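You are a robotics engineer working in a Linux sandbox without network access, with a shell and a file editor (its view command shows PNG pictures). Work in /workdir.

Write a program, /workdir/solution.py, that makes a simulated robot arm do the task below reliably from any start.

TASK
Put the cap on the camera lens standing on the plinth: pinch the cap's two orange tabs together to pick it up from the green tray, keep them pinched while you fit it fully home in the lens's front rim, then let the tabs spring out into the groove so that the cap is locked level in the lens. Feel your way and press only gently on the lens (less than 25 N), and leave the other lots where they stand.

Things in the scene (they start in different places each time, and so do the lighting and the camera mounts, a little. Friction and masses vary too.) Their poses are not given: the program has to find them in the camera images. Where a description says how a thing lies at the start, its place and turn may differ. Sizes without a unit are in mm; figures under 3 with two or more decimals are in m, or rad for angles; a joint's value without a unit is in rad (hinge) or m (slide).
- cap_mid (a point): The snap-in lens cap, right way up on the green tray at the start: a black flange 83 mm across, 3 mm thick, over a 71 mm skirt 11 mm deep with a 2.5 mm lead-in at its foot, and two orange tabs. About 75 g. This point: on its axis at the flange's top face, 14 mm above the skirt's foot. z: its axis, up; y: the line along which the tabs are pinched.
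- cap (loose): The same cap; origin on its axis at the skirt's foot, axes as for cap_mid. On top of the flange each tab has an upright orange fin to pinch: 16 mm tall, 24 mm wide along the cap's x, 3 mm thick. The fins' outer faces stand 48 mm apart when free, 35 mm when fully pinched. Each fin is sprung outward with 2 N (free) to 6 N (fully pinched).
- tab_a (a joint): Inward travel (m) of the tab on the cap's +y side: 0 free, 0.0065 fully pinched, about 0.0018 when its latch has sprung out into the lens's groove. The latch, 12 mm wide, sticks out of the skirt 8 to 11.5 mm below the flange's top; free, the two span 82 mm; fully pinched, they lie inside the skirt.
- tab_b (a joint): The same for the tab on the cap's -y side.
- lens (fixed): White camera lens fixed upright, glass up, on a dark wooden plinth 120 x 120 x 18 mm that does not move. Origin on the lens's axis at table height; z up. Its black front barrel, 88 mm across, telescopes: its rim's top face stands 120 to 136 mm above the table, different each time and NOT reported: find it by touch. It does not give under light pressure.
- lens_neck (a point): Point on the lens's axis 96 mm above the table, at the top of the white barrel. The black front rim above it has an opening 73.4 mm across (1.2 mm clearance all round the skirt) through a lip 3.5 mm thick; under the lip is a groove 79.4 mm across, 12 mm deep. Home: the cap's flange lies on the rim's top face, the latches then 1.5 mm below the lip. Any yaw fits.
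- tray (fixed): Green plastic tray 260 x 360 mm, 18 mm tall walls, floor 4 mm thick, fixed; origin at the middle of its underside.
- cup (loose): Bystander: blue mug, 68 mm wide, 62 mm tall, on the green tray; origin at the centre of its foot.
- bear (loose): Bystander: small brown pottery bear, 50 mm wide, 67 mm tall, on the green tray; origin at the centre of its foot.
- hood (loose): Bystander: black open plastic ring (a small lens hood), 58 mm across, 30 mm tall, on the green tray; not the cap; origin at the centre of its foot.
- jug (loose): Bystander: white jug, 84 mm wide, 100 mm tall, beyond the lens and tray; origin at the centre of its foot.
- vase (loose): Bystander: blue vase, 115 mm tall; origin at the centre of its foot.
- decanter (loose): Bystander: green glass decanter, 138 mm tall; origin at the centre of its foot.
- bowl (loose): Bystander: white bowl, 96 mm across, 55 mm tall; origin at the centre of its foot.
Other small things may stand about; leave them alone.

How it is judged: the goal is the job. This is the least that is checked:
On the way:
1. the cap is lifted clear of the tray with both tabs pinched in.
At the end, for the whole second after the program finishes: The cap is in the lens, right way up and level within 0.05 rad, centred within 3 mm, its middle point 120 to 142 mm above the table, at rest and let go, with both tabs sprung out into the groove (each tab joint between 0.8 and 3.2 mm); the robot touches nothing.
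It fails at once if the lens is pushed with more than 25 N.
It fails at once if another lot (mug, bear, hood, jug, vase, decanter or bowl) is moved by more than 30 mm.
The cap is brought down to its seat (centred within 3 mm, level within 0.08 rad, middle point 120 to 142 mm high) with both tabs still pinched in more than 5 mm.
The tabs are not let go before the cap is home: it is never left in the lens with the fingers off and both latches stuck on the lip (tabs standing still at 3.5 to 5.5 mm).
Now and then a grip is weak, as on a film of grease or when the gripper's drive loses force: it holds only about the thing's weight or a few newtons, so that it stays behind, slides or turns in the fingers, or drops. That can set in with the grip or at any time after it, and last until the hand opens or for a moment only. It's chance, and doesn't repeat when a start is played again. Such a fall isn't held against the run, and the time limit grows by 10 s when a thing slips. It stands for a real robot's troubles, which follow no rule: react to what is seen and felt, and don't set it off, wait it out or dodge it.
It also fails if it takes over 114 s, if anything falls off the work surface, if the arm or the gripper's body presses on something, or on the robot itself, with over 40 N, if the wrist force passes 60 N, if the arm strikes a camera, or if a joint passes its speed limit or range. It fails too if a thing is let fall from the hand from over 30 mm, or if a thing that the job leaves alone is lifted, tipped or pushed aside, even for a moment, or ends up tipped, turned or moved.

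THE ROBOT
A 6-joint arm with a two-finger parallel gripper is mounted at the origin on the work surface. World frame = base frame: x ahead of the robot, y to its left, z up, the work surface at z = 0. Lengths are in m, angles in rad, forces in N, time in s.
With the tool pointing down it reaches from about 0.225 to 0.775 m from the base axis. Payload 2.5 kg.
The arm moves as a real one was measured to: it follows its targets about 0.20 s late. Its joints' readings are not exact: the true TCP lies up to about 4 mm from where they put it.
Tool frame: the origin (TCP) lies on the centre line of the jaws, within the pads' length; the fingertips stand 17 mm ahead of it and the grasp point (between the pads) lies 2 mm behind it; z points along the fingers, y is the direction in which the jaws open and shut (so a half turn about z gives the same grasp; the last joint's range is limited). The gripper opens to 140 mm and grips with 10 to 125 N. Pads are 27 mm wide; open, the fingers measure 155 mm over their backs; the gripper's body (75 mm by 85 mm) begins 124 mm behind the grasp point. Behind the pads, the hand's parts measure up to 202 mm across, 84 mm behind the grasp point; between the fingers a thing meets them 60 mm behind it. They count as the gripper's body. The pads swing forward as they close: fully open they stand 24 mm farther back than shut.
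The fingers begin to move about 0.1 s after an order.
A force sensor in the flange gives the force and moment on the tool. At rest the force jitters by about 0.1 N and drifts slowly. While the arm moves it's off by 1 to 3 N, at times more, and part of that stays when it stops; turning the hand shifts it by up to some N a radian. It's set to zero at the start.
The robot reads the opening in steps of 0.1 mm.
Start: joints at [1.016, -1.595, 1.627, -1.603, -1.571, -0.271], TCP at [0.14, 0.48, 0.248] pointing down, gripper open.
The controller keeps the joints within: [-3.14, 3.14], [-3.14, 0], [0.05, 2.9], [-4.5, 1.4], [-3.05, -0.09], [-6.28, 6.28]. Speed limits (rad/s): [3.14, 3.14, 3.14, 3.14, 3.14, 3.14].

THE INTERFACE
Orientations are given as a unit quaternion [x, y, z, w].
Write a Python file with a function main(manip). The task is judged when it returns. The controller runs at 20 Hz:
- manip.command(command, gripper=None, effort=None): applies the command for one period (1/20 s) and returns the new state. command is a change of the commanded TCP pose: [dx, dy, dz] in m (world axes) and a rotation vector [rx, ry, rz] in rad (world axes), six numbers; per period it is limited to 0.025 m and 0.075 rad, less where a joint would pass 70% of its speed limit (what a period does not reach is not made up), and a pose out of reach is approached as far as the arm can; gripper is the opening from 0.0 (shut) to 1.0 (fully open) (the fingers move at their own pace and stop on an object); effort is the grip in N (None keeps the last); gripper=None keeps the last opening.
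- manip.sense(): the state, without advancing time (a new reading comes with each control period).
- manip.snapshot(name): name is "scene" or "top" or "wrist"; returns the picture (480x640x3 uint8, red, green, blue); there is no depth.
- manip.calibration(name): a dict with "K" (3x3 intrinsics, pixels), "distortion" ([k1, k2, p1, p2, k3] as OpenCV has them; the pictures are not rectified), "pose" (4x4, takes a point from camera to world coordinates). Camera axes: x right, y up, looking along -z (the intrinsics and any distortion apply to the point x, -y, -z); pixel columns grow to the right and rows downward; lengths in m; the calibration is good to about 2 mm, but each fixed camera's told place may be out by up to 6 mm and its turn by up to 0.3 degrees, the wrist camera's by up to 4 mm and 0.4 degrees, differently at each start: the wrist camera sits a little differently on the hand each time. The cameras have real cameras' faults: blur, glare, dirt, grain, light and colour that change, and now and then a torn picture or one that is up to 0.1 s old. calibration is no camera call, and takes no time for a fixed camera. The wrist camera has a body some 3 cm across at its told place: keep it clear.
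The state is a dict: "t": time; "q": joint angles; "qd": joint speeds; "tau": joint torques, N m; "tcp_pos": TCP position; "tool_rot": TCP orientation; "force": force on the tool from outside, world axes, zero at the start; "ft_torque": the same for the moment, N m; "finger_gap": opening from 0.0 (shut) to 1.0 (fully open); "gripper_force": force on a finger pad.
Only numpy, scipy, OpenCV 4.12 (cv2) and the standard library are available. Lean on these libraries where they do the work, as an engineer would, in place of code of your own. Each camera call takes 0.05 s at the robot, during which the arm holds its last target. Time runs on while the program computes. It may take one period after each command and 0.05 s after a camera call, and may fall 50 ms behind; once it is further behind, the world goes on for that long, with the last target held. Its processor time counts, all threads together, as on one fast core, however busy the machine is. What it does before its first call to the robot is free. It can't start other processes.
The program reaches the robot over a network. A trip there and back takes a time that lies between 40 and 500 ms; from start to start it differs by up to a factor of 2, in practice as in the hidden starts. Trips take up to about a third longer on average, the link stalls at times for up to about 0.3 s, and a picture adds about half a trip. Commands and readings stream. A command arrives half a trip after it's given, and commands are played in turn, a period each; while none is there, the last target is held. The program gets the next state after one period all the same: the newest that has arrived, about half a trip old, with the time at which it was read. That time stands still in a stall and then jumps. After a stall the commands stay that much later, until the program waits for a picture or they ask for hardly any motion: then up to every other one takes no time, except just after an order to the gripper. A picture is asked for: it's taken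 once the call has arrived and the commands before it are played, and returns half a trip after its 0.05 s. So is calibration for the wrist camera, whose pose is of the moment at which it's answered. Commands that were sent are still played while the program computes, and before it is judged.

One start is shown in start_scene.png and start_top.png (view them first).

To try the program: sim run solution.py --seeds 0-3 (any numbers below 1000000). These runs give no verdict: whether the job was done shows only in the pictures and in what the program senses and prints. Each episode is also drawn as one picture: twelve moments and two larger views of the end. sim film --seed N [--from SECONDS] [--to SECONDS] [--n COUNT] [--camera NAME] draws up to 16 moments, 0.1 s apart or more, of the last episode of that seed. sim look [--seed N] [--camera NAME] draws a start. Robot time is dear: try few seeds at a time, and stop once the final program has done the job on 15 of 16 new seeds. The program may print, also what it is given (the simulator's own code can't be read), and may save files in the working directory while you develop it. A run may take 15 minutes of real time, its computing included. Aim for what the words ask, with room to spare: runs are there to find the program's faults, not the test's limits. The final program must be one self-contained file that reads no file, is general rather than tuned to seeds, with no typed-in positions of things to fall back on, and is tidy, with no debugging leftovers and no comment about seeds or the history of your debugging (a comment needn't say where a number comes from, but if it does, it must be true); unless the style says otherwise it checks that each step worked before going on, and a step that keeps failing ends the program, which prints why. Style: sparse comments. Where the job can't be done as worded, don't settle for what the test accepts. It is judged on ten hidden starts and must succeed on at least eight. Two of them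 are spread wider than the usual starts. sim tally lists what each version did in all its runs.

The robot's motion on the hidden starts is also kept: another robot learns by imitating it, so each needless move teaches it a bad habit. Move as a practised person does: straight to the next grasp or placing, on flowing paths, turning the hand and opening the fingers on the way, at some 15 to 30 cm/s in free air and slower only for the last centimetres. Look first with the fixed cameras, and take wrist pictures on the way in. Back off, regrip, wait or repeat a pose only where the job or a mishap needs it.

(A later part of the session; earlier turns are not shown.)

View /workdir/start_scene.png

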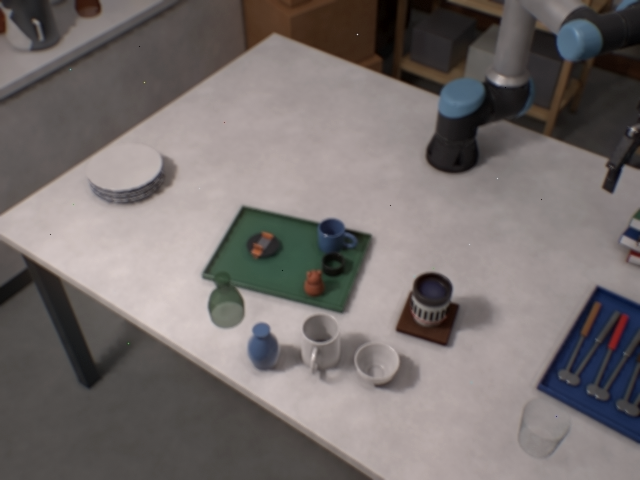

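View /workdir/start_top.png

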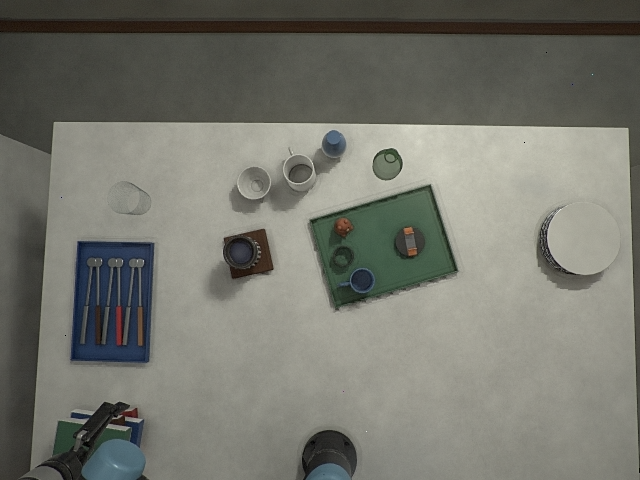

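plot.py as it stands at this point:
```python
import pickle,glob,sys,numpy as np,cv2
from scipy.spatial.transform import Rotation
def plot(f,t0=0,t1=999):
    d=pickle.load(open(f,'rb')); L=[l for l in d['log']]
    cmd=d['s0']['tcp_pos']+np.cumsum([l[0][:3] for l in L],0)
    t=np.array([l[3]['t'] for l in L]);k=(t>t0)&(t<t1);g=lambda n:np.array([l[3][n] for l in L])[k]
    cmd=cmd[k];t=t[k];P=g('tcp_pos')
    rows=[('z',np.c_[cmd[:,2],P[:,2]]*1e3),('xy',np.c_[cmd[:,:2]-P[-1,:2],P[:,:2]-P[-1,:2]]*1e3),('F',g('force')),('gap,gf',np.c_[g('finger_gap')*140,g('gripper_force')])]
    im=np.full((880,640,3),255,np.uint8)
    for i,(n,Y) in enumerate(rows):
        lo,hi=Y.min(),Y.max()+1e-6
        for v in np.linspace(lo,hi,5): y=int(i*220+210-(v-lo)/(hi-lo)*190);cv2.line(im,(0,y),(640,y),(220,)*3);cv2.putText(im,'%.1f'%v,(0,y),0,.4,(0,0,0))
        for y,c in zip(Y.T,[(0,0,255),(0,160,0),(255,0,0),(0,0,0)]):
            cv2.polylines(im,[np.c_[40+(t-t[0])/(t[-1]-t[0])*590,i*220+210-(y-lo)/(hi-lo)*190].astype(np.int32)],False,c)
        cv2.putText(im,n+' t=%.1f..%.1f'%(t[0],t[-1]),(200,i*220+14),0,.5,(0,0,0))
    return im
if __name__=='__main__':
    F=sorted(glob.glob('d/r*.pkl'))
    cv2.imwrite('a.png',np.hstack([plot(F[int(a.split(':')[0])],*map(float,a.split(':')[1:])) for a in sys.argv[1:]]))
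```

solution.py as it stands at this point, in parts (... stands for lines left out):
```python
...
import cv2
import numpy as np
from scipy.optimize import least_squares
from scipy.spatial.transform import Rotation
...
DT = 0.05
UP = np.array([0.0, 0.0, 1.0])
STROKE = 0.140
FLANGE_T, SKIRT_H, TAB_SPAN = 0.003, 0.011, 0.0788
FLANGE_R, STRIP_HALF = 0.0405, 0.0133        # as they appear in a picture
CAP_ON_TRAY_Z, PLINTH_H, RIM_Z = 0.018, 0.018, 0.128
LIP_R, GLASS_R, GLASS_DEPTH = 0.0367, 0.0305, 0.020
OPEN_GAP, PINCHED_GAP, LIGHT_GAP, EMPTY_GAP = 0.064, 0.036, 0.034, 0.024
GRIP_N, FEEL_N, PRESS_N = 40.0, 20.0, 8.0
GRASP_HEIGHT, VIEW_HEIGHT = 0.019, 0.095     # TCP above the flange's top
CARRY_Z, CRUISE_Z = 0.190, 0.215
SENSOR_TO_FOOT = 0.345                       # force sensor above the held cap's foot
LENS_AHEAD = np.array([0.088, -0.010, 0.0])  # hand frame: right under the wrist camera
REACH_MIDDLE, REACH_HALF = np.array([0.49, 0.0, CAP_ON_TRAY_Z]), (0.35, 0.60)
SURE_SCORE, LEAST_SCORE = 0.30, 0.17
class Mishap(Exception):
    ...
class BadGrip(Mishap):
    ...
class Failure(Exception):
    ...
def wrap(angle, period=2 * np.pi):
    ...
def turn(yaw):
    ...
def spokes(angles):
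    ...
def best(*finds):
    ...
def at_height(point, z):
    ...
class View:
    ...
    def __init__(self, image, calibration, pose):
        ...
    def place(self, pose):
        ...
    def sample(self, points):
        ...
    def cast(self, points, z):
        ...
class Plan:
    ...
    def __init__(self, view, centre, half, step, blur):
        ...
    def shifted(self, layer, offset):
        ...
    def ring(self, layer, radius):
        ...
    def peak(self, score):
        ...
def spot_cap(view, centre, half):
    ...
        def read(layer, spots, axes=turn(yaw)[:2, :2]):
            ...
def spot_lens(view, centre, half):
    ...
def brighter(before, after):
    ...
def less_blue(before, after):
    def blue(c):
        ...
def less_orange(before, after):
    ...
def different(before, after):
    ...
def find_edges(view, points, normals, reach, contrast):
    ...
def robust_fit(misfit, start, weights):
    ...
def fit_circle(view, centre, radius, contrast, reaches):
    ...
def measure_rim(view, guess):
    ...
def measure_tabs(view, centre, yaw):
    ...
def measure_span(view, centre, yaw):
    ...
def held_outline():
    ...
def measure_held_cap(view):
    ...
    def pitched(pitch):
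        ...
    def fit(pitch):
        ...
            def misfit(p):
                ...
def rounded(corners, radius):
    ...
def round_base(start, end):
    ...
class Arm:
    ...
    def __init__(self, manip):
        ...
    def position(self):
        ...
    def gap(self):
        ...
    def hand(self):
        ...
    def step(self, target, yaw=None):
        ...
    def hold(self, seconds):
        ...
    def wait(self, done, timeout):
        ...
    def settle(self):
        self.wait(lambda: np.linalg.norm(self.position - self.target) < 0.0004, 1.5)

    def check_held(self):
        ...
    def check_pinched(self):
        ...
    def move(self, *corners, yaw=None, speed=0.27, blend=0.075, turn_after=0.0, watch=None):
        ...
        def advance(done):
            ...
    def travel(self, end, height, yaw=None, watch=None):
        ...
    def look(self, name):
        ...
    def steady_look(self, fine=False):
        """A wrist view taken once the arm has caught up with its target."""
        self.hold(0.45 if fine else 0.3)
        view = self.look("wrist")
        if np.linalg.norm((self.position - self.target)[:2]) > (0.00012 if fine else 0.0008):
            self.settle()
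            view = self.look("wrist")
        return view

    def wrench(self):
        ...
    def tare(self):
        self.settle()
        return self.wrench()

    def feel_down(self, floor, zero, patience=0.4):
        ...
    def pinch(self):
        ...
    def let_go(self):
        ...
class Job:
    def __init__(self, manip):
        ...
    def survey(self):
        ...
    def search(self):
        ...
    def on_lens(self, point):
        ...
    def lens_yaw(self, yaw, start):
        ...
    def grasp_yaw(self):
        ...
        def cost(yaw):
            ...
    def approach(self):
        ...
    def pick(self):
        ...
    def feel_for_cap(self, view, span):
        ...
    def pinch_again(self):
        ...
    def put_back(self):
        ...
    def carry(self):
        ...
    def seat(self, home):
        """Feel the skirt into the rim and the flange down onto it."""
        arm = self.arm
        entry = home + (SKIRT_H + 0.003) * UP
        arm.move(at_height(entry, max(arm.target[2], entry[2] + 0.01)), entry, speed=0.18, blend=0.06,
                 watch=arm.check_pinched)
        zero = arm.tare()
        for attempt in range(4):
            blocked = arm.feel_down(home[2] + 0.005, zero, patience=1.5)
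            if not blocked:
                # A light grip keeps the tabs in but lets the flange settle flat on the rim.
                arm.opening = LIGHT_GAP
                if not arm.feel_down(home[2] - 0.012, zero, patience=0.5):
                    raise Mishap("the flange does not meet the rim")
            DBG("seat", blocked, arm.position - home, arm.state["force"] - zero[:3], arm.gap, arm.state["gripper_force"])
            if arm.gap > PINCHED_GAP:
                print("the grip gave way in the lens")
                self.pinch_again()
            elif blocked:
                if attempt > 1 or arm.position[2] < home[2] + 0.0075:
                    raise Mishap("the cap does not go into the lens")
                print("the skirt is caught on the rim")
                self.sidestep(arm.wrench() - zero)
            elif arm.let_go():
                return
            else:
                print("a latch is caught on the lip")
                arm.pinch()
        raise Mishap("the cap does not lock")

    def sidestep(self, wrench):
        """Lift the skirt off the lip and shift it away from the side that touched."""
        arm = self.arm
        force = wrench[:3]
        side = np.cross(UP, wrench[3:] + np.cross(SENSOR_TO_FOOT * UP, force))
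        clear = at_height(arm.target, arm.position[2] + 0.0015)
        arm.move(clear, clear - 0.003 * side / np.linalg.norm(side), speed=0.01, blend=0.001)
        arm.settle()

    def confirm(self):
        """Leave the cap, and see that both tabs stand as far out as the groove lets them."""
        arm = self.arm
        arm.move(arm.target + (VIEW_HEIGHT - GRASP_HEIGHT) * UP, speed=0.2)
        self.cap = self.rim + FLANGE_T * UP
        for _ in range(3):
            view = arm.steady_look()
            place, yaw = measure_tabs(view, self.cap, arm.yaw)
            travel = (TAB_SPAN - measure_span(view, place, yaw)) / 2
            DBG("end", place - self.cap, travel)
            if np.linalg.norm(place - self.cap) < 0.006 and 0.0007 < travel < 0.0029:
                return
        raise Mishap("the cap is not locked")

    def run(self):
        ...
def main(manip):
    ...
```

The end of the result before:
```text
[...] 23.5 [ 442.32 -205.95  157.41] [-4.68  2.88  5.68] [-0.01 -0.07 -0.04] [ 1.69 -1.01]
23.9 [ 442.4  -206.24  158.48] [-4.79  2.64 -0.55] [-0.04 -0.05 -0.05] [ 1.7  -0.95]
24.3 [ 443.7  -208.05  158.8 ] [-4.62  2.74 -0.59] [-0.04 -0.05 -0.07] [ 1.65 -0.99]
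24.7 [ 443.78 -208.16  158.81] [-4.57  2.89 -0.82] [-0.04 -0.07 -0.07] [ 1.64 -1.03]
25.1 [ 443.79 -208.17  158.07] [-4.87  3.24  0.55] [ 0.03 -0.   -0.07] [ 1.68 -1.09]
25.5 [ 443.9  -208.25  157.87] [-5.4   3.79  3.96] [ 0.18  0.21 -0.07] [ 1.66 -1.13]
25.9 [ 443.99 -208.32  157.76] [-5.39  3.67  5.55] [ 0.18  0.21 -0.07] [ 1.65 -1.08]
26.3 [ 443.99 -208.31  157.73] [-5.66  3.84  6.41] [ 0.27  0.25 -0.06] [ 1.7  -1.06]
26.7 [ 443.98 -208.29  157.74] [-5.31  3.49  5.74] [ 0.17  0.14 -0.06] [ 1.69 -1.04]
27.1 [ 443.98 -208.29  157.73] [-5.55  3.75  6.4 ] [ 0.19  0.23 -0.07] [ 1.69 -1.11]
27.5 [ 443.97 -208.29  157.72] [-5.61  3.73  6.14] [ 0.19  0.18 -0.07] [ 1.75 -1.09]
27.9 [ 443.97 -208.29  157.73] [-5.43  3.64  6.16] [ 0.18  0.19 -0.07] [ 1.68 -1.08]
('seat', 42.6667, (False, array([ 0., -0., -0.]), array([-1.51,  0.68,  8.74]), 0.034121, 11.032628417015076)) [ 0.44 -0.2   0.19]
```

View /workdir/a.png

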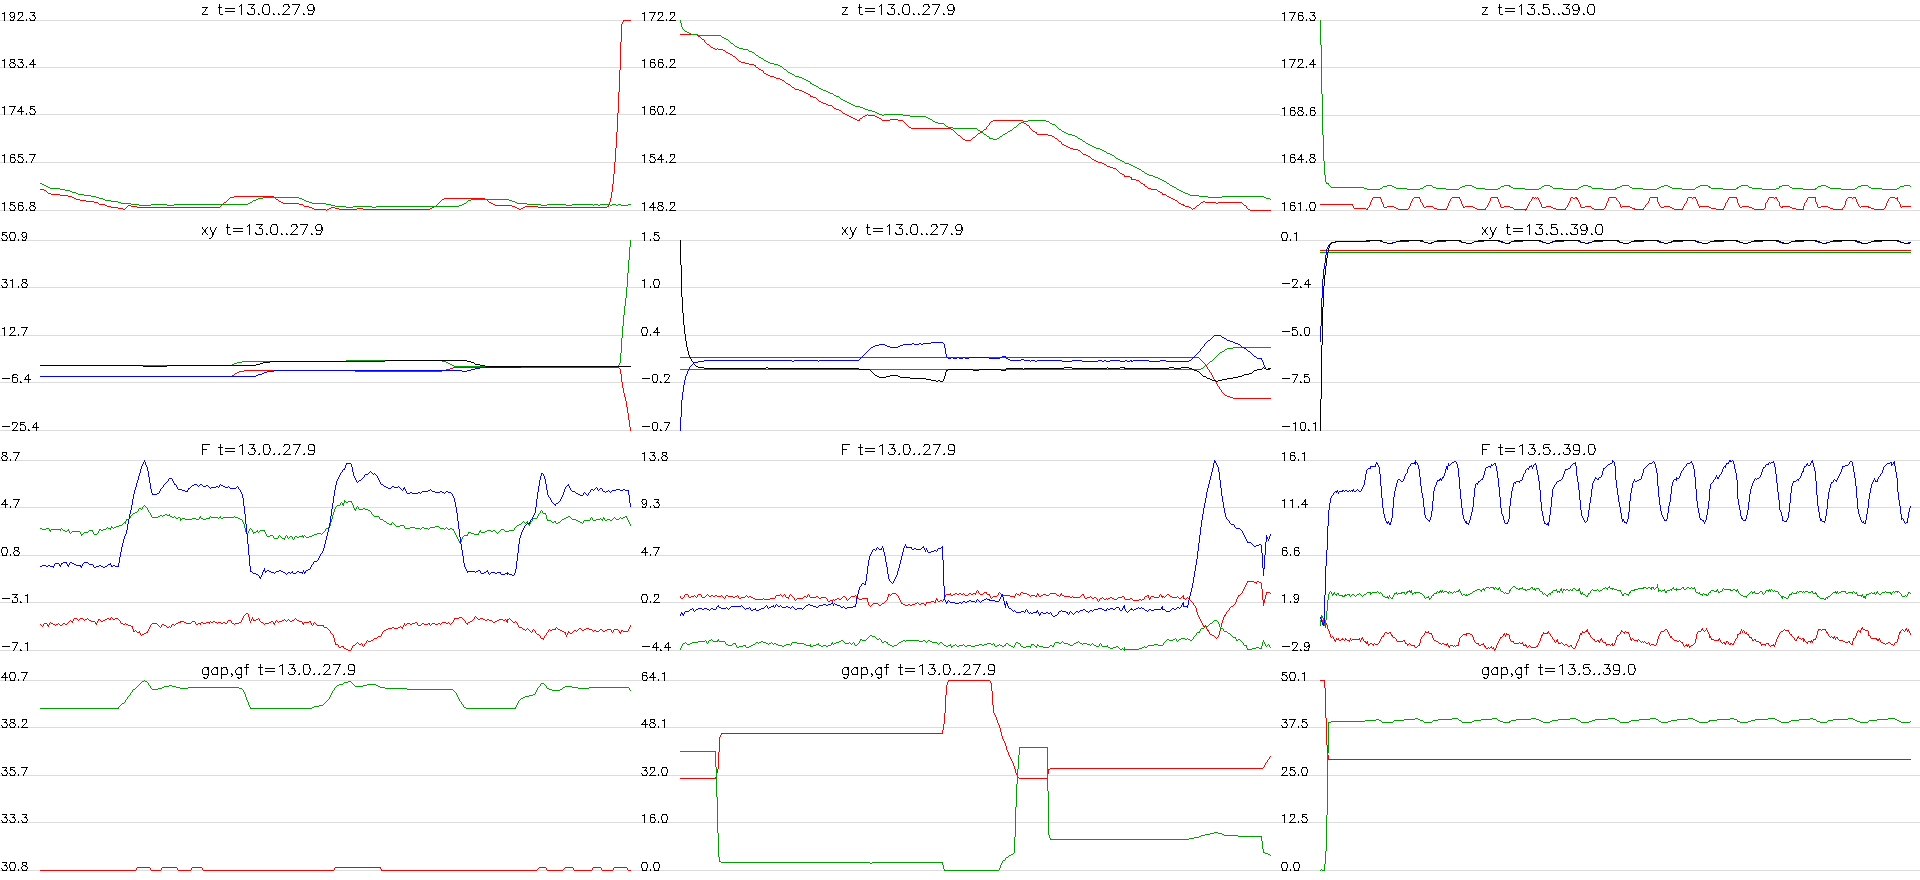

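```bash
cd /workdir; python3 - <<'E'
s=open('solution.py').read()
def rep(a,b):
    global s
    assert s.count(a)==1,(a,s.count(a)); s=s.replace(a,b)
rep("        self.wait(lambda: np.linalg.norm(self.position - self.target) < 0.0004, 1.5)","        return self.wait(lambda: np.linalg.norm(self.position - self.target) < 0.0003, 1.5)")
rep('''        self.settle()
        return self.wrench()
''','''        """The sensor's zero; an arm that cannot reach its target is touching, and rises first."""
        for _ in range(3):
            if self.settle():
                return self.wrench()
            self.move(at_height(self.target, self.position[2] + 0.003))
        raise Mishap("the hand does not come free")
''')
rep('''        zero = arm.tare()
        for attempt''','''        zero, side = arm.tare(), np.zeros(3)
        for attempt''')
rep('''                self.sidestep(arm.wrench() - zero)
''','''                wrench = arm.wrench() - zero
                side += np.cross(UP, wrench[3:] + np.cross(SENSOR_TO_FOOT * UP, wrench[:3]))
                self.sidestep(side)
                zero = arm.tare()
''')
a=s.index("    def sidestep");b=s.index("    def confirm")
s=s[:a]+'''    def sidestep(self, side):
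        """Lift the skirt off the lip and shift it away from the side that touched."""
        clear = at_height(self.arm.target, self.arm.position[2] + 0.0015)
        self.arm.move(clear, clear - 0.004 * side / np.linalg.norm(side), speed=0.01, blend=0.001)

'''+s[b:]
open('src.py','w').write(s)
E
grep -v 'DBG(' src.py > solution.py
t(){ (cat src.py tail.py faults.py; echo "MODE=$2") > dev$1.py; sim run dev$1.py --seeds $1 | grep -v ' rim \[\| held \|drawn\|survey'; }
t 107 "('offset',(.004,-.004,0))";  t 109 "('drop','seat',14,8)"; t 111 "('drop','seat',22,30)"; cat solution.py
```

```text
seed 107: ran (36.07 s, 0.23 s of it while the program computed)
  peaks (forces smoothed over 0.04 s; joint_speed as a share of its limit): {'wrist_N': 14.62, 'joint_speed': 0.2}
  printed:
      3.9 cap [421.11 140.47  18.  ] -0.039 0.0778
     17.5 seat 1.0 [ 0.19 -0.03  9.75] [0.3  0.48 6.47] 0.0308 40.2137
    the skirt is caught on the rim
     31.6 seat 0.0 [ 1.89  4.41 -1.75] [-3.17  2.94 10.08] 0.0341 11.0796
     33.9 end [ 1.27 -1.    0.  ] 0.002
    the cap is locked in the lens
1 run
seed 109: ran (81.63 s, 0.26 s of it while the program computed)
  peaks (forces smoothed over 0.04 s; joint_speed as a share of its limit): {'wrist_N': 13.35, 'joint_speed': 0.24}
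  printed:
      5.5 cap [ 615.42 -303.68   18.  ] 0.0367 0.0782
     12.9 FAULT
     19.5 seat 1.0 [ 0.24  0.45 15.95] [0.07 1.1  6.9 ] 0.0288 40.1956
    the skirt is caught on the rim
     36.5 seat 1.0 [-0.28 -0.44 16.4 ] [0.39 1.01 7.02] 0.0288 40.1386
    the skirt is caught on the rim
     51.4 seat 1.0 [-0.1 -1.5 16.8] [-0.21  1.18  6.98] 0.0288 40.4001
    the cap does not go into the lens
    the cap has turned in the fingers
     62.5 cap [ 613.67 -314.35   18.  ] -0.0821 0.0786
     77.5 seat 0.0 [ 0.12  0.06 -0.37] [-0.14  0.38  7.14] 0.0341 10.8299
     79.6 end [ 0.34 -0.84  0.  ] 0.0017
    the cap is locked in the lens
1 run
seed 111: ran (34.28 s, 0.2 s of it while the program computed)
  peaks (forces smoothed over 0.04 s; joint_speed as a share of its limit): {'wrist_N': 13.68, 'joint_speed': 0.22}
  printed:
      4.3 cap [558.09  62.99  18.  ] -0.014 0.0792
     11.3 FAULT
     18.1 seat 1.0 [-0.02 -0.01  5.72] [ 1.04 -0.76  4.72] 0.0298 42.3133
    the cap does not go into the lens
     30.0 seat 0.0 [ 0.07 -0.06 -0.69] [-0.49  0.62  8.72] 0.0341 9.4135
     32.2 end [-0.7 -0.   0. ] 0.0017
    the cap is locked in the lens
1 run
"""Pinch the lens cap off its tray and lock it into the lens."""
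import cv2
import numpy as np
from scipy.optimize import least_squares
from scipy.spatial.transform import Rotation

cv2.setNumThreads(1)

DT = 0.05
UP = np.array([0.0, 0.0, 1.0])
STROKE = 0.140

FLANGE_T, SKIRT_H, TAB_SPAN = 0.003, 0.011, 0.0788
FLANGE_R, STRIP_HALF = 0.0405, 0.0133        # as they appear in a picture
CAP_ON_TRAY_Z, PLINTH_H, RIM_Z = 0.018, 0.018, 0.128
LIP_R, GLASS_R, GLASS_DEPTH = 0.0367, 0.0305, 0.020

OPEN_GAP, PINCHED_GAP, LIGHT_GAP, EMPTY_GAP = 0.064, 0.036, 0.034, 0.024
GRIP_N, FEEL_N, PRESS_N = 40.0, 20.0, 8.0
GRASP_HEIGHT, VIEW_HEIGHT = 0.019, 0.095     # TCP above the flange's top
CARRY_Z, CRUISE_Z = 0.190, 0.215
SENSOR_TO_FOOT = 0.345                       # force sensor above the held cap's foot
LENS_AHEAD = np.array([0.088, -0.010, 0.0])  # hand frame: right under the wrist camera
REACH_MIDDLE, REACH_HALF = np.array([0.49, 0.0, CAP_ON_TRAY_Z]), (0.35, 0.60)
SURE_SCORE, LEAST_SCORE = 0.30, 0.17


class Mishap(Exception):
    """A step went wrong in a way that another try may mend."""


class BadGrip(Mishap):
    """The cap is still in the hand but must be grasped anew."""


class Failure(Exception):
    """The job cannot go on."""


def wrap(angle, period=2 * np.pi):
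    return (angle + period / 2) % period - period / 2


def turn(yaw):
    return Rotation.from_euler("z", yaw).as_matrix()


def spokes(angles):
    return np.stack([np.cos(angles), np.sin(angles), np.zeros_like(angles)], -1)


def best(*finds):
    return max(finds, key=lambda find: find[0])


def at_height(point, z):
    return np.array([point[0], point[1], z])


# ---------------------------------------------------------------- vision

class View:
    """A picture that can be read at points in space."""

    def __init__(self, image, calibration, pose):
        self.rgb = cv2.medianBlur(image, 3).astype(np.float32)
        self.K = np.asarray(calibration["K"], float)
        self.distortion = np.asarray(calibration["distortion"], float)
        self.place(pose)

    def place(self, pose):
        self.axes, self.origin = pose[:3, :3] * [1, -1, -1], pose[:3, 3]

    def sample(self, points):
        """Colours at a 2-D array of points."""
        p = ((points - self.origin) @ self.axes).astype(np.float32)
        x, y = p[..., 0] / p[..., 2], p[..., 1] / p[..., 2]
        k1, k2, p1, p2, k3 = self.distortion
        r2 = x * x + y * y
        gain = 1 + r2 * (k1 + r2 * (k2 + r2 * k3))
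        u = (x * gain + 2 * p1 * x * y + p2 * (r2 + 2 * x * x)) * self.K[0, 0] + self.K[0, 2]
        v = (y * gain + 2 * p2 * x * y + p1 * (r2 + 2 * y * y)) * self.K[1, 1] + self.K[1, 2]
        return cv2.remap(self.rgb, u.astype(np.float32), v.astype(np.float32),
                         cv2.INTER_LINEAR, borderMode=cv2.BORDER_REPLICATE)

    def cast(self, points, z):
        """Slide points along their rays to a height."""
        rays = points - self.origin
        return self.origin + rays * (z - self.origin[2]) / rays[..., 2:]


class Plan:
    """A level patch of a view, as maps of log brightness, redness and blueness."""

    def __init__(self, view, centre, half, step, blur):
        x, y = np.meshgrid(*(np.arange(-h, h, step) for h in half), indexing="ij")
        self.points, self.step = np.dstack([x, y, 0 * x]) + centre, step
        r, g, b = cv2.split(cv2.GaussianBlur(np.log(view.sample(self.points) + 12), (0, 0), blur / step))
        self.light, self.red, self.blue = (r + g + b) / 3, r - g, b - (r + g) / 2
        self.orange = self.red - self.blue / 2

    def shifted(self, layer, offset):
        move = np.float32([[1, 0, -offset[1] / self.step], [0, 1, -offset[0] / self.step]])
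        return cv2.warpAffine(layer, move, layer.shape[::-1], borderMode=cv2.BORDER_REPLICATE)

    def ring(self, layer, radius):
        return np.array([self.shifted(layer, radius * d) for d in spokes(np.arange(12) * np.pi / 6)])

    def peak(self, score):
        index = np.unravel_index(score.argmax(), score.shape)
        return score[index], self.points[index]


def spot_cap(view, centre, half):
    """Score, place and yaw of the best pair of orange tabs with a pale strip between."""
    plan = Plan(view, centre + 0.003 * UP, half, 0.003, 0.004)
    found = []
    for yaw in np.arange(18) * np.pi / 18:
        def read(layer, spots, axes=turn(yaw)[:2, :2]):
            return np.array([plan.shifted(layer, axes @ s) for s in spots])
        tabs = read(plan.orange, [(0, 0.03), (0, -0.03)]).min(0)
        rest = read(plan.orange, [(0, 0)] + [(x, y) for x in (-0.027, 0.027) for y in (-0.022, 0, 0.022)]).max(0)
        strip = (read(plan.light, [(0, 0.009), (0, -0.009)]).min(0)
                 - read(plan.light, [(0.027, 0), (-0.027, 0)]).max(0))
        score, place = plan.peak(np.cbrt((tabs - rest).clip(0) ** 2 * strip.clip(0, 0.4)))
        found.append((score, at_height(place, centre[2]), yaw))
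    return best(*found)


def spot_lens(view, centre, half):
    """Score and place of the best dark rim with blue glass over a brown plinth."""
    low = Plan(view, at_height(centre, PLINTH_H), half, 0.003, 0.0045)
    high = Plan(view, at_height(centre, RIM_Z - GLASS_DEPTH / 2), half, 0.003, 0.0045)
    table = low.ring(low.light, 0.098)
    plinth = np.sort(table - low.ring(low.light, 0.054), 0)[2:8].mean(0)
    brown = np.median(low.ring(low.red, 0.054) - low.ring(low.red, 0.098), 0) + 0.02
    glass = cv2.GaussianBlur(high.blue, (0, 0), 3) - np.median(low.ring(low.blue, 0.054), 0)
    rim = np.median(table, 0) - np.sort(high.ring(high.light, 0.037), 0)[-3]
    score, place = low.peak(np.cbrt(plinth.clip(0) * brown.clip(0) * glass.clip(0, 0.6) * rim.clip(0)))
    return score, at_height(place, RIM_Z)


def brighter(before, after):
    return (after - before).sum(-1)


def less_blue(before, after):
    def blue(c):
        return (2 * c[..., 2] - c[..., 0] - c[..., 1]) / (c.sum(-1) + 12)
    return blue(before) - blue(after)


def less_orange(before, after):
    return (before - after) @ np.float32([1, -0.3, -0.7])


def different(before, after):
    change = after - before
    grey = change.mean(-1, keepdims=True)
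    return np.sqrt((grey ** 2).sum(-1) + 2 * ((change - grey) ** 2).sum(-1))


def find_edges(view, points, normals, reach, contrast):
    """The strongest edge within reach of each point along its normal, and a weight for it."""
    offsets = np.arange(-reach - 0.0005, reach + 0.0006, 0.00025)
    colours = view.sample(points[:, None] + offsets[:, None] * normals[:, None])
    colours = cv2.GaussianBlur(colours, (9, 1), 1.6)
    slope, offsets = contrast(colours[:, :-4], colours[:, 4:]), offsets[2:-2]
    peak, top = slope.argmax(1), slope.max(1)
    hump = (slope - 0.6 * top[:, None]).clip(0) * (abs(offsets - offsets[peak, None]) < 0.0016)
    where = hump @ offsets / (hump.sum(1) + 1e-9)
    top = top.clip(0) * ((peak > 0) & (peak < len(offsets) - 1))
    return points + where[:, None] * normals, np.sqrt(np.minimum(top / (np.median(top) + 1e-9), 1))


def robust_fit(misfit, start, weights):
    """Parameters that minimise a misfit in metres, and the share of points that agree."""
    fitted = least_squares(lambda p: 1000 * misfit(p) * weights, start, loss="cauchy",
                           f_scale=0.4, x_scale="jac", max_nfev=12).x
    return fitted, np.mean((abs(misfit(fitted)) < 0.0007) & (weights > 0.3))


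def fit_circle(view, centre, radius, contrast, reaches):
    """Centre of a level circle; its height follows from its apparent size."""
    normals = spokes(np.arange(90) * np.pi / 45)
    for reach in reaches:
        edge, weights = find_edges(view, centre + radius * normals, normals, reach, contrast)
        centre, share = robust_fit(lambda c: np.linalg.norm(view.cast(edge, c[2]) - c, axis=1) - radius,
                                   centre, weights)
    return centre, share


def measure_rim(view, guess):
    """Middle of the lens's front rim, or None."""
    plan = Plan(view, guess - GLASS_DEPTH * UP, (0.07, 0.07), 0.001, 0.0015)
    _, glass = plan.peak((plan.ring(plan.blue, GLASS_R - 0.004) - plan.ring(plan.blue, GLASS_R + 0.004)).mean(0))
    glass, glass_share = fit_circle(view, glass, GLASS_R, less_blue, (0.005, 0.003, 0.002))
    above_glass = glass + GLASS_DEPTH * UP
    lip, lip_share = fit_circle(view, above_glass, LIP_R, brighter, (0.003, 0.002, 0.002))
    agree = np.linalg.norm((lip - above_glass)[:2]) < 0.002 and abs(lip[2] - above_glass[2]) < 0.007
    if agree and min(glass_share, lip_share) > 0.4:
        return (lip + above_glass) / 2
    return above_glass if glass_share > 0.7 else None


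def measure_tabs(view, centre, yaw):
    """Place and yaw of a resting cap, from the centroids of its tabs."""
    plan = Plan(view, centre + 0.003 * UP, (0.055, 0.055), 0.001, 0.001)
    for _ in range(3):
        local = (plan.points - centre) @ turn(yaw)
        middles = []
        for side in (1, -1):
            inside = (abs(local[..., 0]) < 0.02) & (abs(local[..., 1] - side * 0.03) < 0.015)
            low, high = np.percentile(plan.orange[inside], (30, 90))
            weight = ((plan.orange[inside] - low) / (high - low + 1e-6) * 4 - 1).clip(1e-6, 1)
            middles.append(np.average(plan.points[inside], 0, weight))
        across = middles[0] - middles[1]
        centre, yaw = at_height(np.mean(middles, 0), centre[2]), np.arctan2(-across[0], across[1])
    return centre, yaw


def measure_span(view, centre, yaw):
    """Distance between the tabs' outer ends."""
    ends = []
    for side in (1, -1):
        outward = np.tile(side * turn(yaw)[:, 1], (9, 1))
        line = centre + 0.002 * UP + 0.037 * outward + np.outer(np.linspace(-0.003, 0.007, 9), turn(yaw)[:, 0])
        edge, _ = find_edges(view, line, outward, 0.007, less_orange)
        ends.append(np.median((edge - centre) @ outward[0]))
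    return sum(ends)


def held_outline():
    """Points and normals of the cap's edges that the fingers leave in sight."""
    radial = spokes(np.radians(np.r_[-96:97:3, 166:195:2].astype(float)))
    flange = FLANGE_R * radial - np.outer(radial[:, 0] > 0.5, FLANGE_T * UP)
    strip = np.array([(x, y, 0) for x in (-STRIP_HALF, STRIP_HALF) for y in np.linspace(-0.009, 0.009, 9)])
    return np.r_[flange, strip], np.r_[radial, np.sign(strip) * [1, 0, 0]]


def measure_held_cap(view):
    """Middle point and pitch of the held cap, in a view given in the hand frame, or None."""
    points, normals = held_outline()
    places = np.mgrid[-12:13:1.5, -6:7:1.5, -32:-11:3].reshape(3, -1).T / 1000

    def pitched(pitch):
        c, s = np.cos(pitch), np.sin(pitch)
        back = np.array([[c, 0, -s], [0, 1, 0], [s, 0, c]])
        return points @ back, normals @ back, back[2]

    def fit(pitch):
        spots, outward, _ = pitched(pitch)
        inner, outer = (view.sample(places[:, None] + (spots + s * outward)[::3]) for s in (-0.001, 0.001))
        pose = np.r_[places[np.sqrt(different(inner, outer)).sum(1).argmax()], pitch]
        for reach in (0.003, 0.002):
            spots, outward, _ = pitched(pose[3])
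            edge, weights = find_edges(view, pose[:3] + spots, outward, reach, different)
            rays = edge - view.origin

            def misfit(p):
                spots, outward, axis = pitched(p[3])
                spots = spots + p[:3] - view.origin
                return np.sum((rays * (spots @ axis / (rays @ axis))[:, None] - spots) * outward, 1)
            pose, share = robust_fit(misfit, pose, weights)
        return pose, share

    pose, share = fit(0.0)
    if share < 0.85 or abs(pose[3]) > 0.04:
        fits = [(pose, share)] + [fit(pitch) for pitch in (-0.3, -0.15, 0.15, 0.3)]
        pose, share = max(fits, key=lambda f: f[1] - 0.2 * abs(f[0][3]))
    return (pose[:3], pose[3]) if share > 0.6 else None


# ---------------------------------------------------------------- motion

def rounded(corners, radius):
    """Dense points along a polyline with its corners blended."""
    points = [corners[0]]
    for i, corner in enumerate(corners[1:-1], 1):
        ends = []
        for j in (i - 1, i + 1):
            leg = corners[j] - corner
            most = 1.0 if j in (0, len(corners) - 1) else 0.5
            ends.append(corner + leg * min(radius / (np.linalg.norm(leg) + 1e-9), most))
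        points += [(1 - u) ** 2 * ends[0] + 2 * u * (1 - u) * corner + u * u * ends[1]
                   for u in np.linspace(0, 1, 20)]
    return np.array(points + [corners[-1]])


def round_base(start, end):
    """A corner, if one is needed, that keeps a crossing clear of the robot's base."""
    way = end - start
    u = -start[:2] @ way[:2] / (way[:2] @ way[:2] + 1e-9)
    nearest = start + u * way
    radius = np.linalg.norm(nearest[:2])
    return [at_height(nearest * 0.29 / radius, nearest[2])] if 0.1 < u < 0.9 and radius < 0.255 else []


class Arm:
    """The hand always points down. The hand frame sits at the TCP, x towards the camera, z up."""

    def __init__(self, manip):
        self.manip = manip
        self.calibration = {name: manip.calibration(name) for name in ("top", "scene", "wrist")}
        self.state = manip.sense()
< truncated lines 344-434 >
...f, name):
        image = self.manip.snapshot(name)
        self.state = self.manip.sense()
        calibration = self.calibration[name]
        pose = self.hand() @ self.mount if name == "wrist" else np.asarray(calibration["pose"])
        return View(image, calibration, pose)

    def steady_look(self, fine=False):
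        """A wrist view taken once the arm has caught up with its target."""
        self.hold(0.45 if fine else 0.3)
        view = self.look("wrist")
        if np.linalg.norm((self.position - self.target)[:2]) > (0.00012 if fine else 0.0008):
            self.settle()
            view = self.look("wrist")
        return view

    def wrench(self):
        """Force and moment, averaged while holding still."""
        readings = []
        for _ in range(4):
            self.step(self.target)
            readings.append(np.r_[self.state["force"], self.state["ft_torque"]])
        return np.mean(readings, 0)

    def tare(self):
        """The sensor's zero; an arm that cannot reach its target is touching, and rises first."""
        for _ in range(3):
            if self.settle():
                return self.wrench()
            self.move(at_height(self.target, self.position[2] + 0.003))
        raise Mishap("the hand does not come free")

    def feel_down(self, floor, zero, patience=0.4):
        """Go down, giving way sideways, until the hand rests on something (True) or reaches `floor`.

        The target never leads the measured TCP by more than the arm's stiffness turns into
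        FEEL_N, so the force stays bounded however late the readings come.
        """
        stiffness = 12800 * (0.6 / np.linalg.norm(self.target[:2])) ** 1.5
        pressed = []
        for _ in range(round(25 / DT)):
            force, z = self.state["force"] - zero[:3], self.position[2]
            touching = force[2] > 2.0
            lead = (PRESS_N if touching else FEEL_N) / stiffness
            target = self.target + np.clip(z - lead - self.target[2], -0.0002, 0.0002) * UP
            sideways = np.linalg.norm(force[:2])
            if sideways > 1.2:
                target[:2] += force[:2] / sideways * min(sideways - 0.6, 5) * 0.00025 * DT
            self.step(target)
            self.check_held()
            if z < floor:
                return False
            pressed = pressed + [(self.state["t"], z)] if touching else []
            recent = [height for t, height in pressed if t > self.state["t"] - patience]
            if len(pressed) > len(recent) > 3 and np.ptp(recent) < 0.0001:
                return True
        raise Mishap("the hand did not come to rest")

    def pinch(self):
        """Close on the fins, rising as the pads swing forward so that they do not press the cap down."""
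        for opening in [*np.linspace(0.052, 0.035, 10), 0.034, 0, 0]:
            self.opening = opening
            self.step(self.target + 0.0002 * UP)
        self.holding = True
        self.wait(lambda: self.gap < LIGHT_GAP, 1.2)
        self.hold(0.1)
        self.check_held()

    def let_go(self):
        """Ease the fingers open, sinking as the pads swing back; tells whether the tabs followed."""
        self.holding, followed = False, True
        for tick, opening in enumerate([*np.linspace(0.035, 0.046, 10), *[OPEN_GAP] * 30]):
            self.opening = opening
            self.step(self.target - 0.0002 * (tick < 5) * UP)
            if self.gap < 0.0422 and self.state["gripper_force"] < 0.5:
                followed = False
            if self.gap > 0.052:
                return followed
        raise Failure("the fingers do not open")


# ---------------------------------------------------------------- the job

class Job:
    def __init__(self, manip):
        self.arm = Arm(manip)
        self.cap = self.cap_yaw = self.rim = None
        self.first_place = self.first_span = None
        self.droop = 0.0

    def survey(self):
        """Find the cap and the lens with the fixed cameras."""
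        cap = lens = (0.0,)
        for name in ("top", "scene", "top", "scene"):
            view = self.arm.look(name)
            if cap[0] < SURE_SCORE:
                cap = best(cap, spot_cap(view, REACH_MIDDLE, REACH_HALF))
            if lens[0] < SURE_SCORE:
                lens = best(lens, spot_lens(view, REACH_MIDDLE, REACH_HALF))
            if min(cap[0], lens[0]) > (SURE_SCORE if name == "top" else LEAST_SCORE):
                break
        if min(cap[0], lens[0]) < LEAST_SCORE:
            raise Failure("cannot find the " + ("cap" if cap[0] < lens[0] else "lens"))
        _, self.cap, self.cap_yaw = cap
        self.rim = lens[1]

    def search(self):
        """Find the cap again after it has left the hand."""
        arm = self.arm
        if arm.opening < OPEN_GAP:
            arm.move(arm.target + 0.02 * UP)
            arm.opening = OPEN_GAP
        for stand_back in (False, True):
            if stand_back:
                arm.travel(at_height(0.3 * arm.target / np.linalg.norm(arm.target[:2]), 0.3), 0.3)
            else:
                height = (self.rim if self.on_lens(arm.target) else self.cap)[2] + VIEW_HEIGHT
                if arm.target[2] < height:
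                    arm.move(at_height(arm.target, height))
            found = (0.0,)
            for name in ("wrist", "top", "scene"):
                if name == "wrist":
                    view = arm.steady_look()
                    low = spot_cap(view, at_height(arm.target, CAP_ON_TRAY_Z), (0.2, 0.2))
                else:
                    view = arm.look(name)
                    low = spot_cap(view, REACH_MIDDLE, REACH_HALF)
                on_lens = spot_cap(view, self.rim + SKIRT_H * UP, (0.04, 0.04))
                found = best(found, on_lens if on_lens[0] > max(LEAST_SCORE, 0.8 * low[0]) else low)
                if found[0] > SURE_SCORE:
                    break
            if found[0] > (LEAST_SCORE if stand_back else SURE_SCORE):
                _, self.cap, self.cap_yaw = found
                return
        raise Failure("the cap is out of sight or no longer right way up")

    def on_lens(self, point):
        return np.linalg.norm((point - self.rim)[:2]) < 0.06

    def lens_yaw(self, yaw, start):
        """The nearest yaw at which the camera leads on the way from start to the lens."""
        if self.on_lens(start):
            return yaw
        way = self.rim - start
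        error = wrap(np.arctan2(way[1], way[0]) - yaw)
        return yaw + error - np.clip(error, -0.5, 0.5)

    def grasp_yaw(self):
        """Of the equal grasps, the one that needs least turning and keeps the last joint in range."""
        arm = self.arm

        def cost(yaw):
            last = self.lens_yaw(yaw, self.cap)
            wound = max(abs(arm.state["q"][5] - (y - arm.yaw)) for y in (yaw, last))
            return abs(yaw - arm.yaw) + 1.2 * abs(last - yaw) + 10 * max(wound - 4.0, 0)
        nearest = arm.yaw + wrap(self.cap_yaw - arm.yaw, np.pi)
        return min((nearest + k * np.pi for k in (-1, 0, 1)), key=cost)

    def approach(self):
        """Bring the hand over the cap and measure it from there; gives the view."""
        arm = self.arm
        if not 0.23 < np.linalg.norm(self.cap[:2]) < 0.77:
            raise Failure("the cap is out of reach")
        above = self.cap + VIEW_HEIGHT * UP
        if np.linalg.norm((above - arm.target)[:2]) < 0.03:
            arm.move(above, yaw=arm.yaw + wrap(self.cap_yaw - arm.yaw, np.pi))
        else:
            arm.travel(above, min(CRUISE_Z, max(arm.target[2], CARRY_Z)), yaw=self.grasp_yaw())
        for _ in range(3):
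            view = arm.steady_look()
            score, place, yaw = spot_cap(view, self.cap, (0.08, 0.08))
            if score > LEAST_SCORE + 0.04:
                self.cap, yaw = measure_tabs(view, place, yaw)
                self.cap_yaw = arm.yaw + wrap(yaw - arm.yaw, np.pi)
                return view
        raise Mishap("the cap is not under the hand")

    def pick(self):
        arm = self.arm
        view = self.approach()
        span = measure_span(view, self.cap, self.cap_yaw)
        if self.first_place is None:
            self.first_place, self.first_span = self.cap, span
        if np.linalg.norm(self.cap - self.first_place) < 0.02 and abs(span - self.first_span) < 0.002:
            grasp = self.cap + GRASP_HEIGHT * UP
            arm.move(grasp + 0.03 * UP, grasp, yaw=self.cap_yaw, speed=0.15, blend=0.03)
            arm.hold(0.25)
        else:
            self.feel_for_cap(view, span)
        self.droop = 0.0
        arm.pinch()
        if arm.gap > PINCHED_GAP:
            self.pinch_again()
        arm.check_pinched()

    def feel_for_cap(self, view, span):
        """Take up the grasp on a fallen cap, whose height is known only from its apparent size."""
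        arm = self.arm
        if not self.on_lens(self.cap):
            scaled = view.origin + (self.cap - view.origin) * self.first_span / span
            self.cap = view.cast(self.cap, max(scaled[2], CAP_ON_TRAY_Z - 0.004))
        start = self.cap + (GRASP_HEIGHT + 0.004) * UP
        arm.move(start + 0.03 * UP, start, yaw=self.cap_yaw, speed=0.12, blend=0.03)
        if not arm.feel_down(start[2] - 0.03, arm.tare(), patience=0.25):
            raise Mishap("the fingers do not reach the cap")
        arm.move(at_height(arm.target, arm.position[2] + 0.007))
        arm.hold(0.2)

    def pinch_again(self):
        """A fresh grip on a cap that is resting on something."""
        self.arm.let_go()
        self.arm.move(self.arm.target - 0.0016 * UP)
        self.arm.pinch()

    def put_back(self):
        """Set a badly held cap down where it first lay."""
        arm = self.arm
        start = self.first_place + (GRASP_HEIGHT + self.droop + 0.014) * UP
        arm.opening = 0
        if np.linalg.norm((start - arm.target)[:2]) < 0.01:
            arm.move(at_height(arm.target, min(start[2], arm.target[2])), speed=0.15, watch=arm.check_held)
        else:
            arm.travel(start, CARRY_Z, watch=arm.check_held)
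        arm.feel_down(self.first_place[2] + GRASP_HEIGHT - 0.002, arm.tare())
        arm.let_go()
        self.cap, self.cap_yaw = self.first_place, arm.yaw

    def carry(self):
        """Take the cap up to the lens; gives the TCP's place with the cap home.

        Cap and rim are measured in the same picture, so that the camera's mounting error cancels.
        """
        arm = self.arm
        arm.opening = 0
        yaw = self.lens_yaw(arm.yaw, arm.target)
        ahead = turn(yaw) @ LENS_AHEAD
        stand = at_height(self.rim - ahead, CARRY_Z)
        if self.on_lens(arm.target):
            # Come in forwards, so that the joints' slack lies as it will on the last stretch.
            stand[2] = max(CARRY_Z, arm.target[2] + 0.035)
            arm.travel(stand - 0.25 * ahead, stand[2], watch=arm.check_pinched)
            arm.move(stand, watch=arm.check_pinched)
        else:
            arm.travel(stand, CARRY_Z, yaw, watch=arm.check_pinched)
        for _ in range(3):
            view = arm.steady_look(fine=True)
            arm.check_pinched()
            rim = measure_rim(view, self.rim)
            view.place(arm.mount)
            held = measure_held_cap(view)
            if rim is not None and held is not None:
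                break
        if held is None:
            self.droop = 0.015
            raise BadGrip("cannot make out the cap in the hand")
        middle, pitch = held
        self.droop = FLANGE_R * abs(np.sin(pitch))
        if abs(pitch) > 0.08:
            raise BadGrip("the cap has turned in the fingers")
        if rim is None:
            raise Mishap("cannot make out the lens's rim")
        self.rim = rim
        return rim + FLANGE_T * UP - arm.hand()[:3, :3] @ middle

    def seat(self, home):
        """Feel the skirt into the rim and the flange down onto it."""
        arm = self.arm
        entry = home + (SKIRT_H + 0.003) * UP
        arm.move(at_height(entry, max(arm.target[2], entry[2] + 0.01)), entry, speed=0.18, blend=0.06,
                 watch=arm.check_pinched)
        zero, side = arm.tare(), np.zeros(3)
        for attempt in range(4):
            blocked = arm.feel_down(home[2] + 0.005, zero, patience=1.5)
            if not blocked:
                # A light grip keeps the tabs in but lets the flange settle flat on the rim.
                arm.opening = LIGHT_GAP
                if not arm.feel_down(home[2] - 0.012, zero, patience=0.5):
                    raise Mishap("the flange does not meet the rim")
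            if arm.gap > PINCHED_GAP:
                print("the grip gave way in the lens")
                self.pinch_again()
            elif blocked:
                if attempt > 1 or arm.position[2] < home[2] + 0.0075:
                    raise Mishap("the cap does not go into the lens")
                print("the skirt is caught on the rim")
                wrench = arm.wrench() - zero
                side += np.cross(UP, wrench[3:] + np.cross(SENSOR_TO_FOOT * UP, wrench[:3]))
                self.sidestep(side)
                zero = arm.tare()
            elif arm.let_go():
                return
            else:
                print("a latch is caught on the lip")
                arm.pinch()
        raise Mishap("the cap does not lock")

    def sidestep(self, side):
        """Lift the skirt off the lip and shift it away from the side that touched."""
        clear = at_height(self.arm.target, self.arm.position[2] + 0.0015)
        self.arm.move(clear, clear - 0.004 * side / np.linalg.norm(side), speed=0.01, blend=0.001)

    def confirm(self):
        """Leave the cap, and see that both tabs stand as far out as the groove lets them."""
        arm = self.arm
        arm.move(arm.target + (VIEW_HEIGHT - GRASP_HEIGHT) * UP, speed=0.2)
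        self.cap = self.rim + FLANGE_T * UP
        for _ in range(3):
            view = arm.steady_look()
            place, yaw = measure_tabs(view, self.cap, arm.yaw)
            travel = (TAB_SPAN - measure_span(view, place, yaw)) / 2
            if np.linalg.norm(place - self.cap) < 0.006 and 0.0007 < travel < 0.0029:
                return
        raise Mishap("the cap is not locked")

    def run(self):
        self.survey()
        trouble = None
        for _ in range(5):
            try:
                if trouble and not self.arm.holding:
                    self.search()
                elif isinstance(trouble, BadGrip):
                    self.put_back()
                if not self.arm.holding:
                    self.pick()
                self.seat(self.carry())
                self.confirm()
                return
            except Mishap as mishap:
                print(mishap)
                trouble = mishap
        raise Failure(f"too many mishaps, the last: {trouble}")


def main(manip):
    try:
        Job(manip).run()
        print("the cap is locked in the lens")
    except Failure as reason:
        print("stopped:", reason)
```

```bash
cd /workdir; python3 - <<'E'
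import sys;sys.argv=['x']
from plot import *
F=sorted(glob.glob('d/r*.pkl'))
cv2.imwrite('a.png',np.hstack([plot(F[-2],21,37),plot(F[-3],18,33)]))
E
```

View /workdir/a.png

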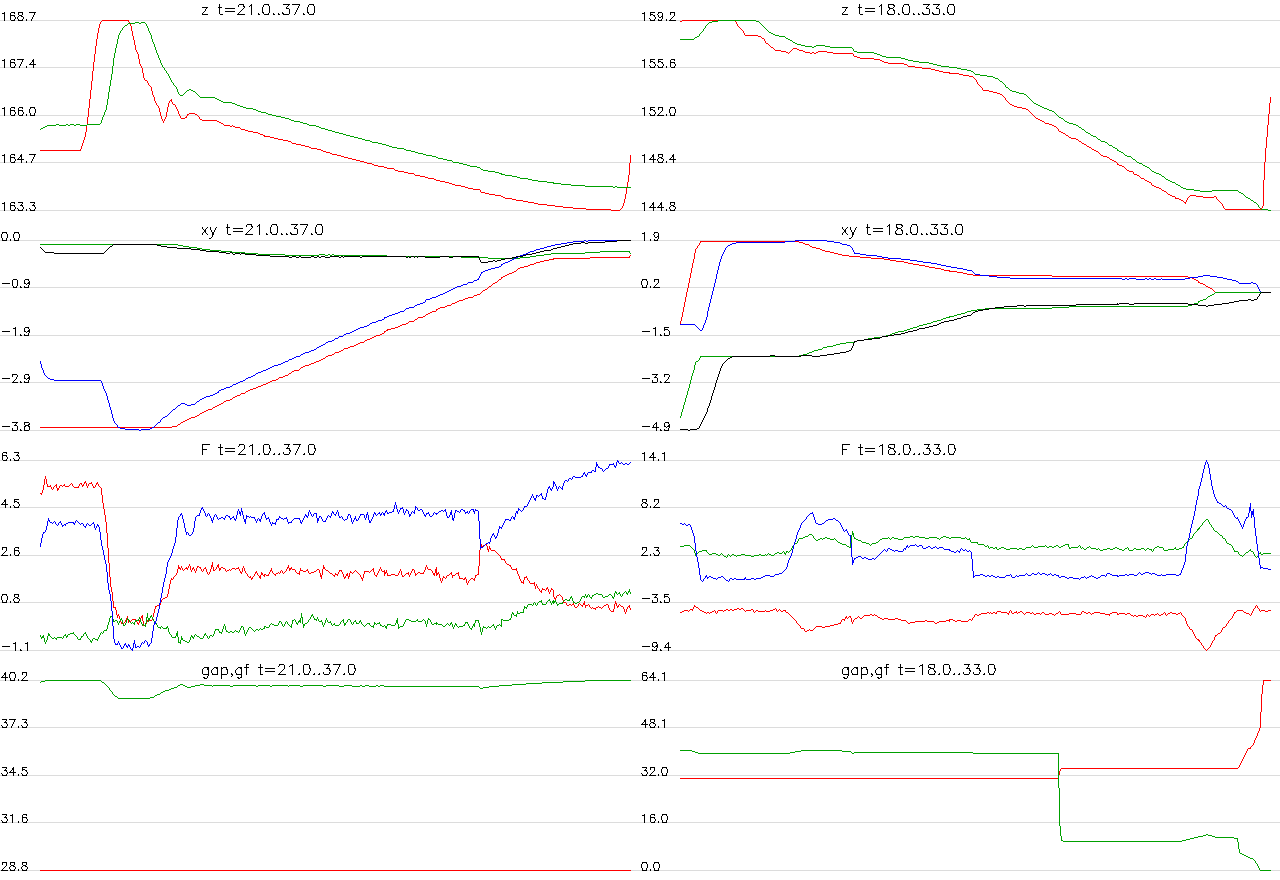

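```bash
cd /workdir; python3 - <<'E'
s=open('src.py').read()
def rep(a,b):
    global s
    assert s.count(a)==1,(a,s.count(a)); s=s.replace(a,b)
rep("attempt > 1 or arm.position[2] < home[2] + 0.0075:","attempt > 1 or abs(arm.position[2] - home[2] - SKIRT_H) > 0.003:")
rep("def feel_down(self, floor, zero, patience=0.4):","def feel_down(self, floor, zero, patience=0.4, limit=FEEL_N):")
rep("        FEEL_N, so the force","        `limit` newtons, so the force")
rep("(PRESS_N if touching else FEEL_N)","(PRESS_N if touching else limit)")
rep('''        if not self.on_lens(self.cap):
            scaled''','''        on_lens = self.on_lens(self.cap)
        if not on_lens:
            scaled''')
rep('''        start = self.cap + (GRASP_HEIGHT + 0.004) * UP
''','''        start = at_height(self.cap, max(self.cap[2], PROPPED_CAP_Z) + GRASP_HEIGHT + 0.004)
''')
rep("arm.feel_down(start[2] - 0.03, arm.tare(), patience=0.25)","arm.feel_down(start[2] - 0.036, arm.tare(), 0.25, FEEL_N if on_lens else 1.6 * FEEL_N)")
rep("arm.position[2] + 0.007))","arm.position[2] + 0.005))")
rep("LIP_R, GLASS_R,","PROPPED_CAP_Z = 0.031                        # lying on the tray's wall or the plinth's edge\nLIP_R, GLASS_R,")
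rep('''            self.settle()
            view = self.look("wrist")''','''            self.settle()
            self.hold(0.1)
            view = self.look("wrist")''')
open('src.py','w').write(s)
E
grep -v 'DBG(' src.py > solution.py
t(){ (cat src.py tail.py faults.py; echo "MODE=$2") > dev$1.py; sim run dev$1.py --seeds $1 | grep -v ' rim \[\| held \|survey'; }
t 104 "('drop','carry',29,6)";  t 110 "('drop','carry',54,6)"; t 111 "('drop','seat',13,30)"
```

```text
seed 104: ran (63.62 s, 0.21 s of it while the program computed)
  peaks (forces smoothed over 0.04 s; joint_speed as a share of its limit): {'wrist_N': 23.74, 'joint_speed': 0.25}
  printed:
      4.1 cap [472.69 176.92  18.  ] -0.0481 0.0785
      8.7 FAULT
    the grip gave way and the tabs sprang out
    the cap slipped out of the fingers
     11.1 search wrist 0.388 [467.16  80.94  18.  ] 2.2689
     13.3 cap [466.43  82.1   18.  ] 0.1326 0.0762
    the cap slipped out of the fingers
     25.0 search wrist 0.6042 [487.79  99.07  18.  ] 2.4435
     26.8 cap [486.93  99.76  18.  ] 0.0212 0.0789
     58.9 seat 0.0 [ 0.18 -0.08 -1.69] [-2.23  0.42  9.34] 0.0341 11.6893
     61.1 end [-0.03  0.54  0.  ] 0.0019
    the cap is locked in the lens
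seed 104 drawn, picture: /workdir/pics/film_29_104.png
1 run
seed 110: ran (46.64 s, 0.29 s of it while the program computed)
  peaks (forces smoothed over 0.04 s; joint_speed as a share of its limit): {'wrist_N': 25.54, 'joint_speed': 0.33}
  printed:
      5.0 cap [ 499.44 -257.49   18.  ] -0.026 0.0787
     10.5 FAULT
    the cap slipped out of the fingers
     12.8 search wrist 0.0707 [397.47 211.7   18.  ] 2.2689
     12.8 search top 0.3313 [377. 213.  18.] 1.9199
     15.6 cap [388.55 215.92  18.  ] 0.08 0.0766
     42.5 seat 0.0 [0.27 0.1  0.15] [-1.13 -0.2   7.45] 0.0341 11.3739
     44.6 end [-0.26 -0.57  0.  ] 0.0019
    the cap is locked in the lens
seed 110 drawn, picture: /workdir/pics/film_30_110.png
1 run
seed 111: ran (47.6 s, 0.25 s of it while the program computed)
  peaks (forces smoothed over 0.04 s; joint_speed as a share of its limit): {'wrist_N': 14.52, 'joint_speed': 0.22}
  printed:
      4.3 cap [558.09  62.99  18.  ] -0.014 0.0792
     10.9 FAULT
     16.2 seat 1.0 [ 0.17 -0.75 14.32] [ 0.98 -0.74  5.52] 0.0299 39.0341
    the cap does not go into the lens
    the cap has turned in the fingers
     28.8 cap [551.53  71.87  18.  ] 0.0011 0.0795
     43.4 seat 0.0 [ 0.13 -0.09 -0.67] [-1.98  0.61  9.45] 0.0341 10.9918
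     45.6 end [-0.72  0.09  0.  ] 0.0017
    the cap is locked in the lens
seed 111 drawn, picture: /workdir/pics/film_31_111.png
1 run
```

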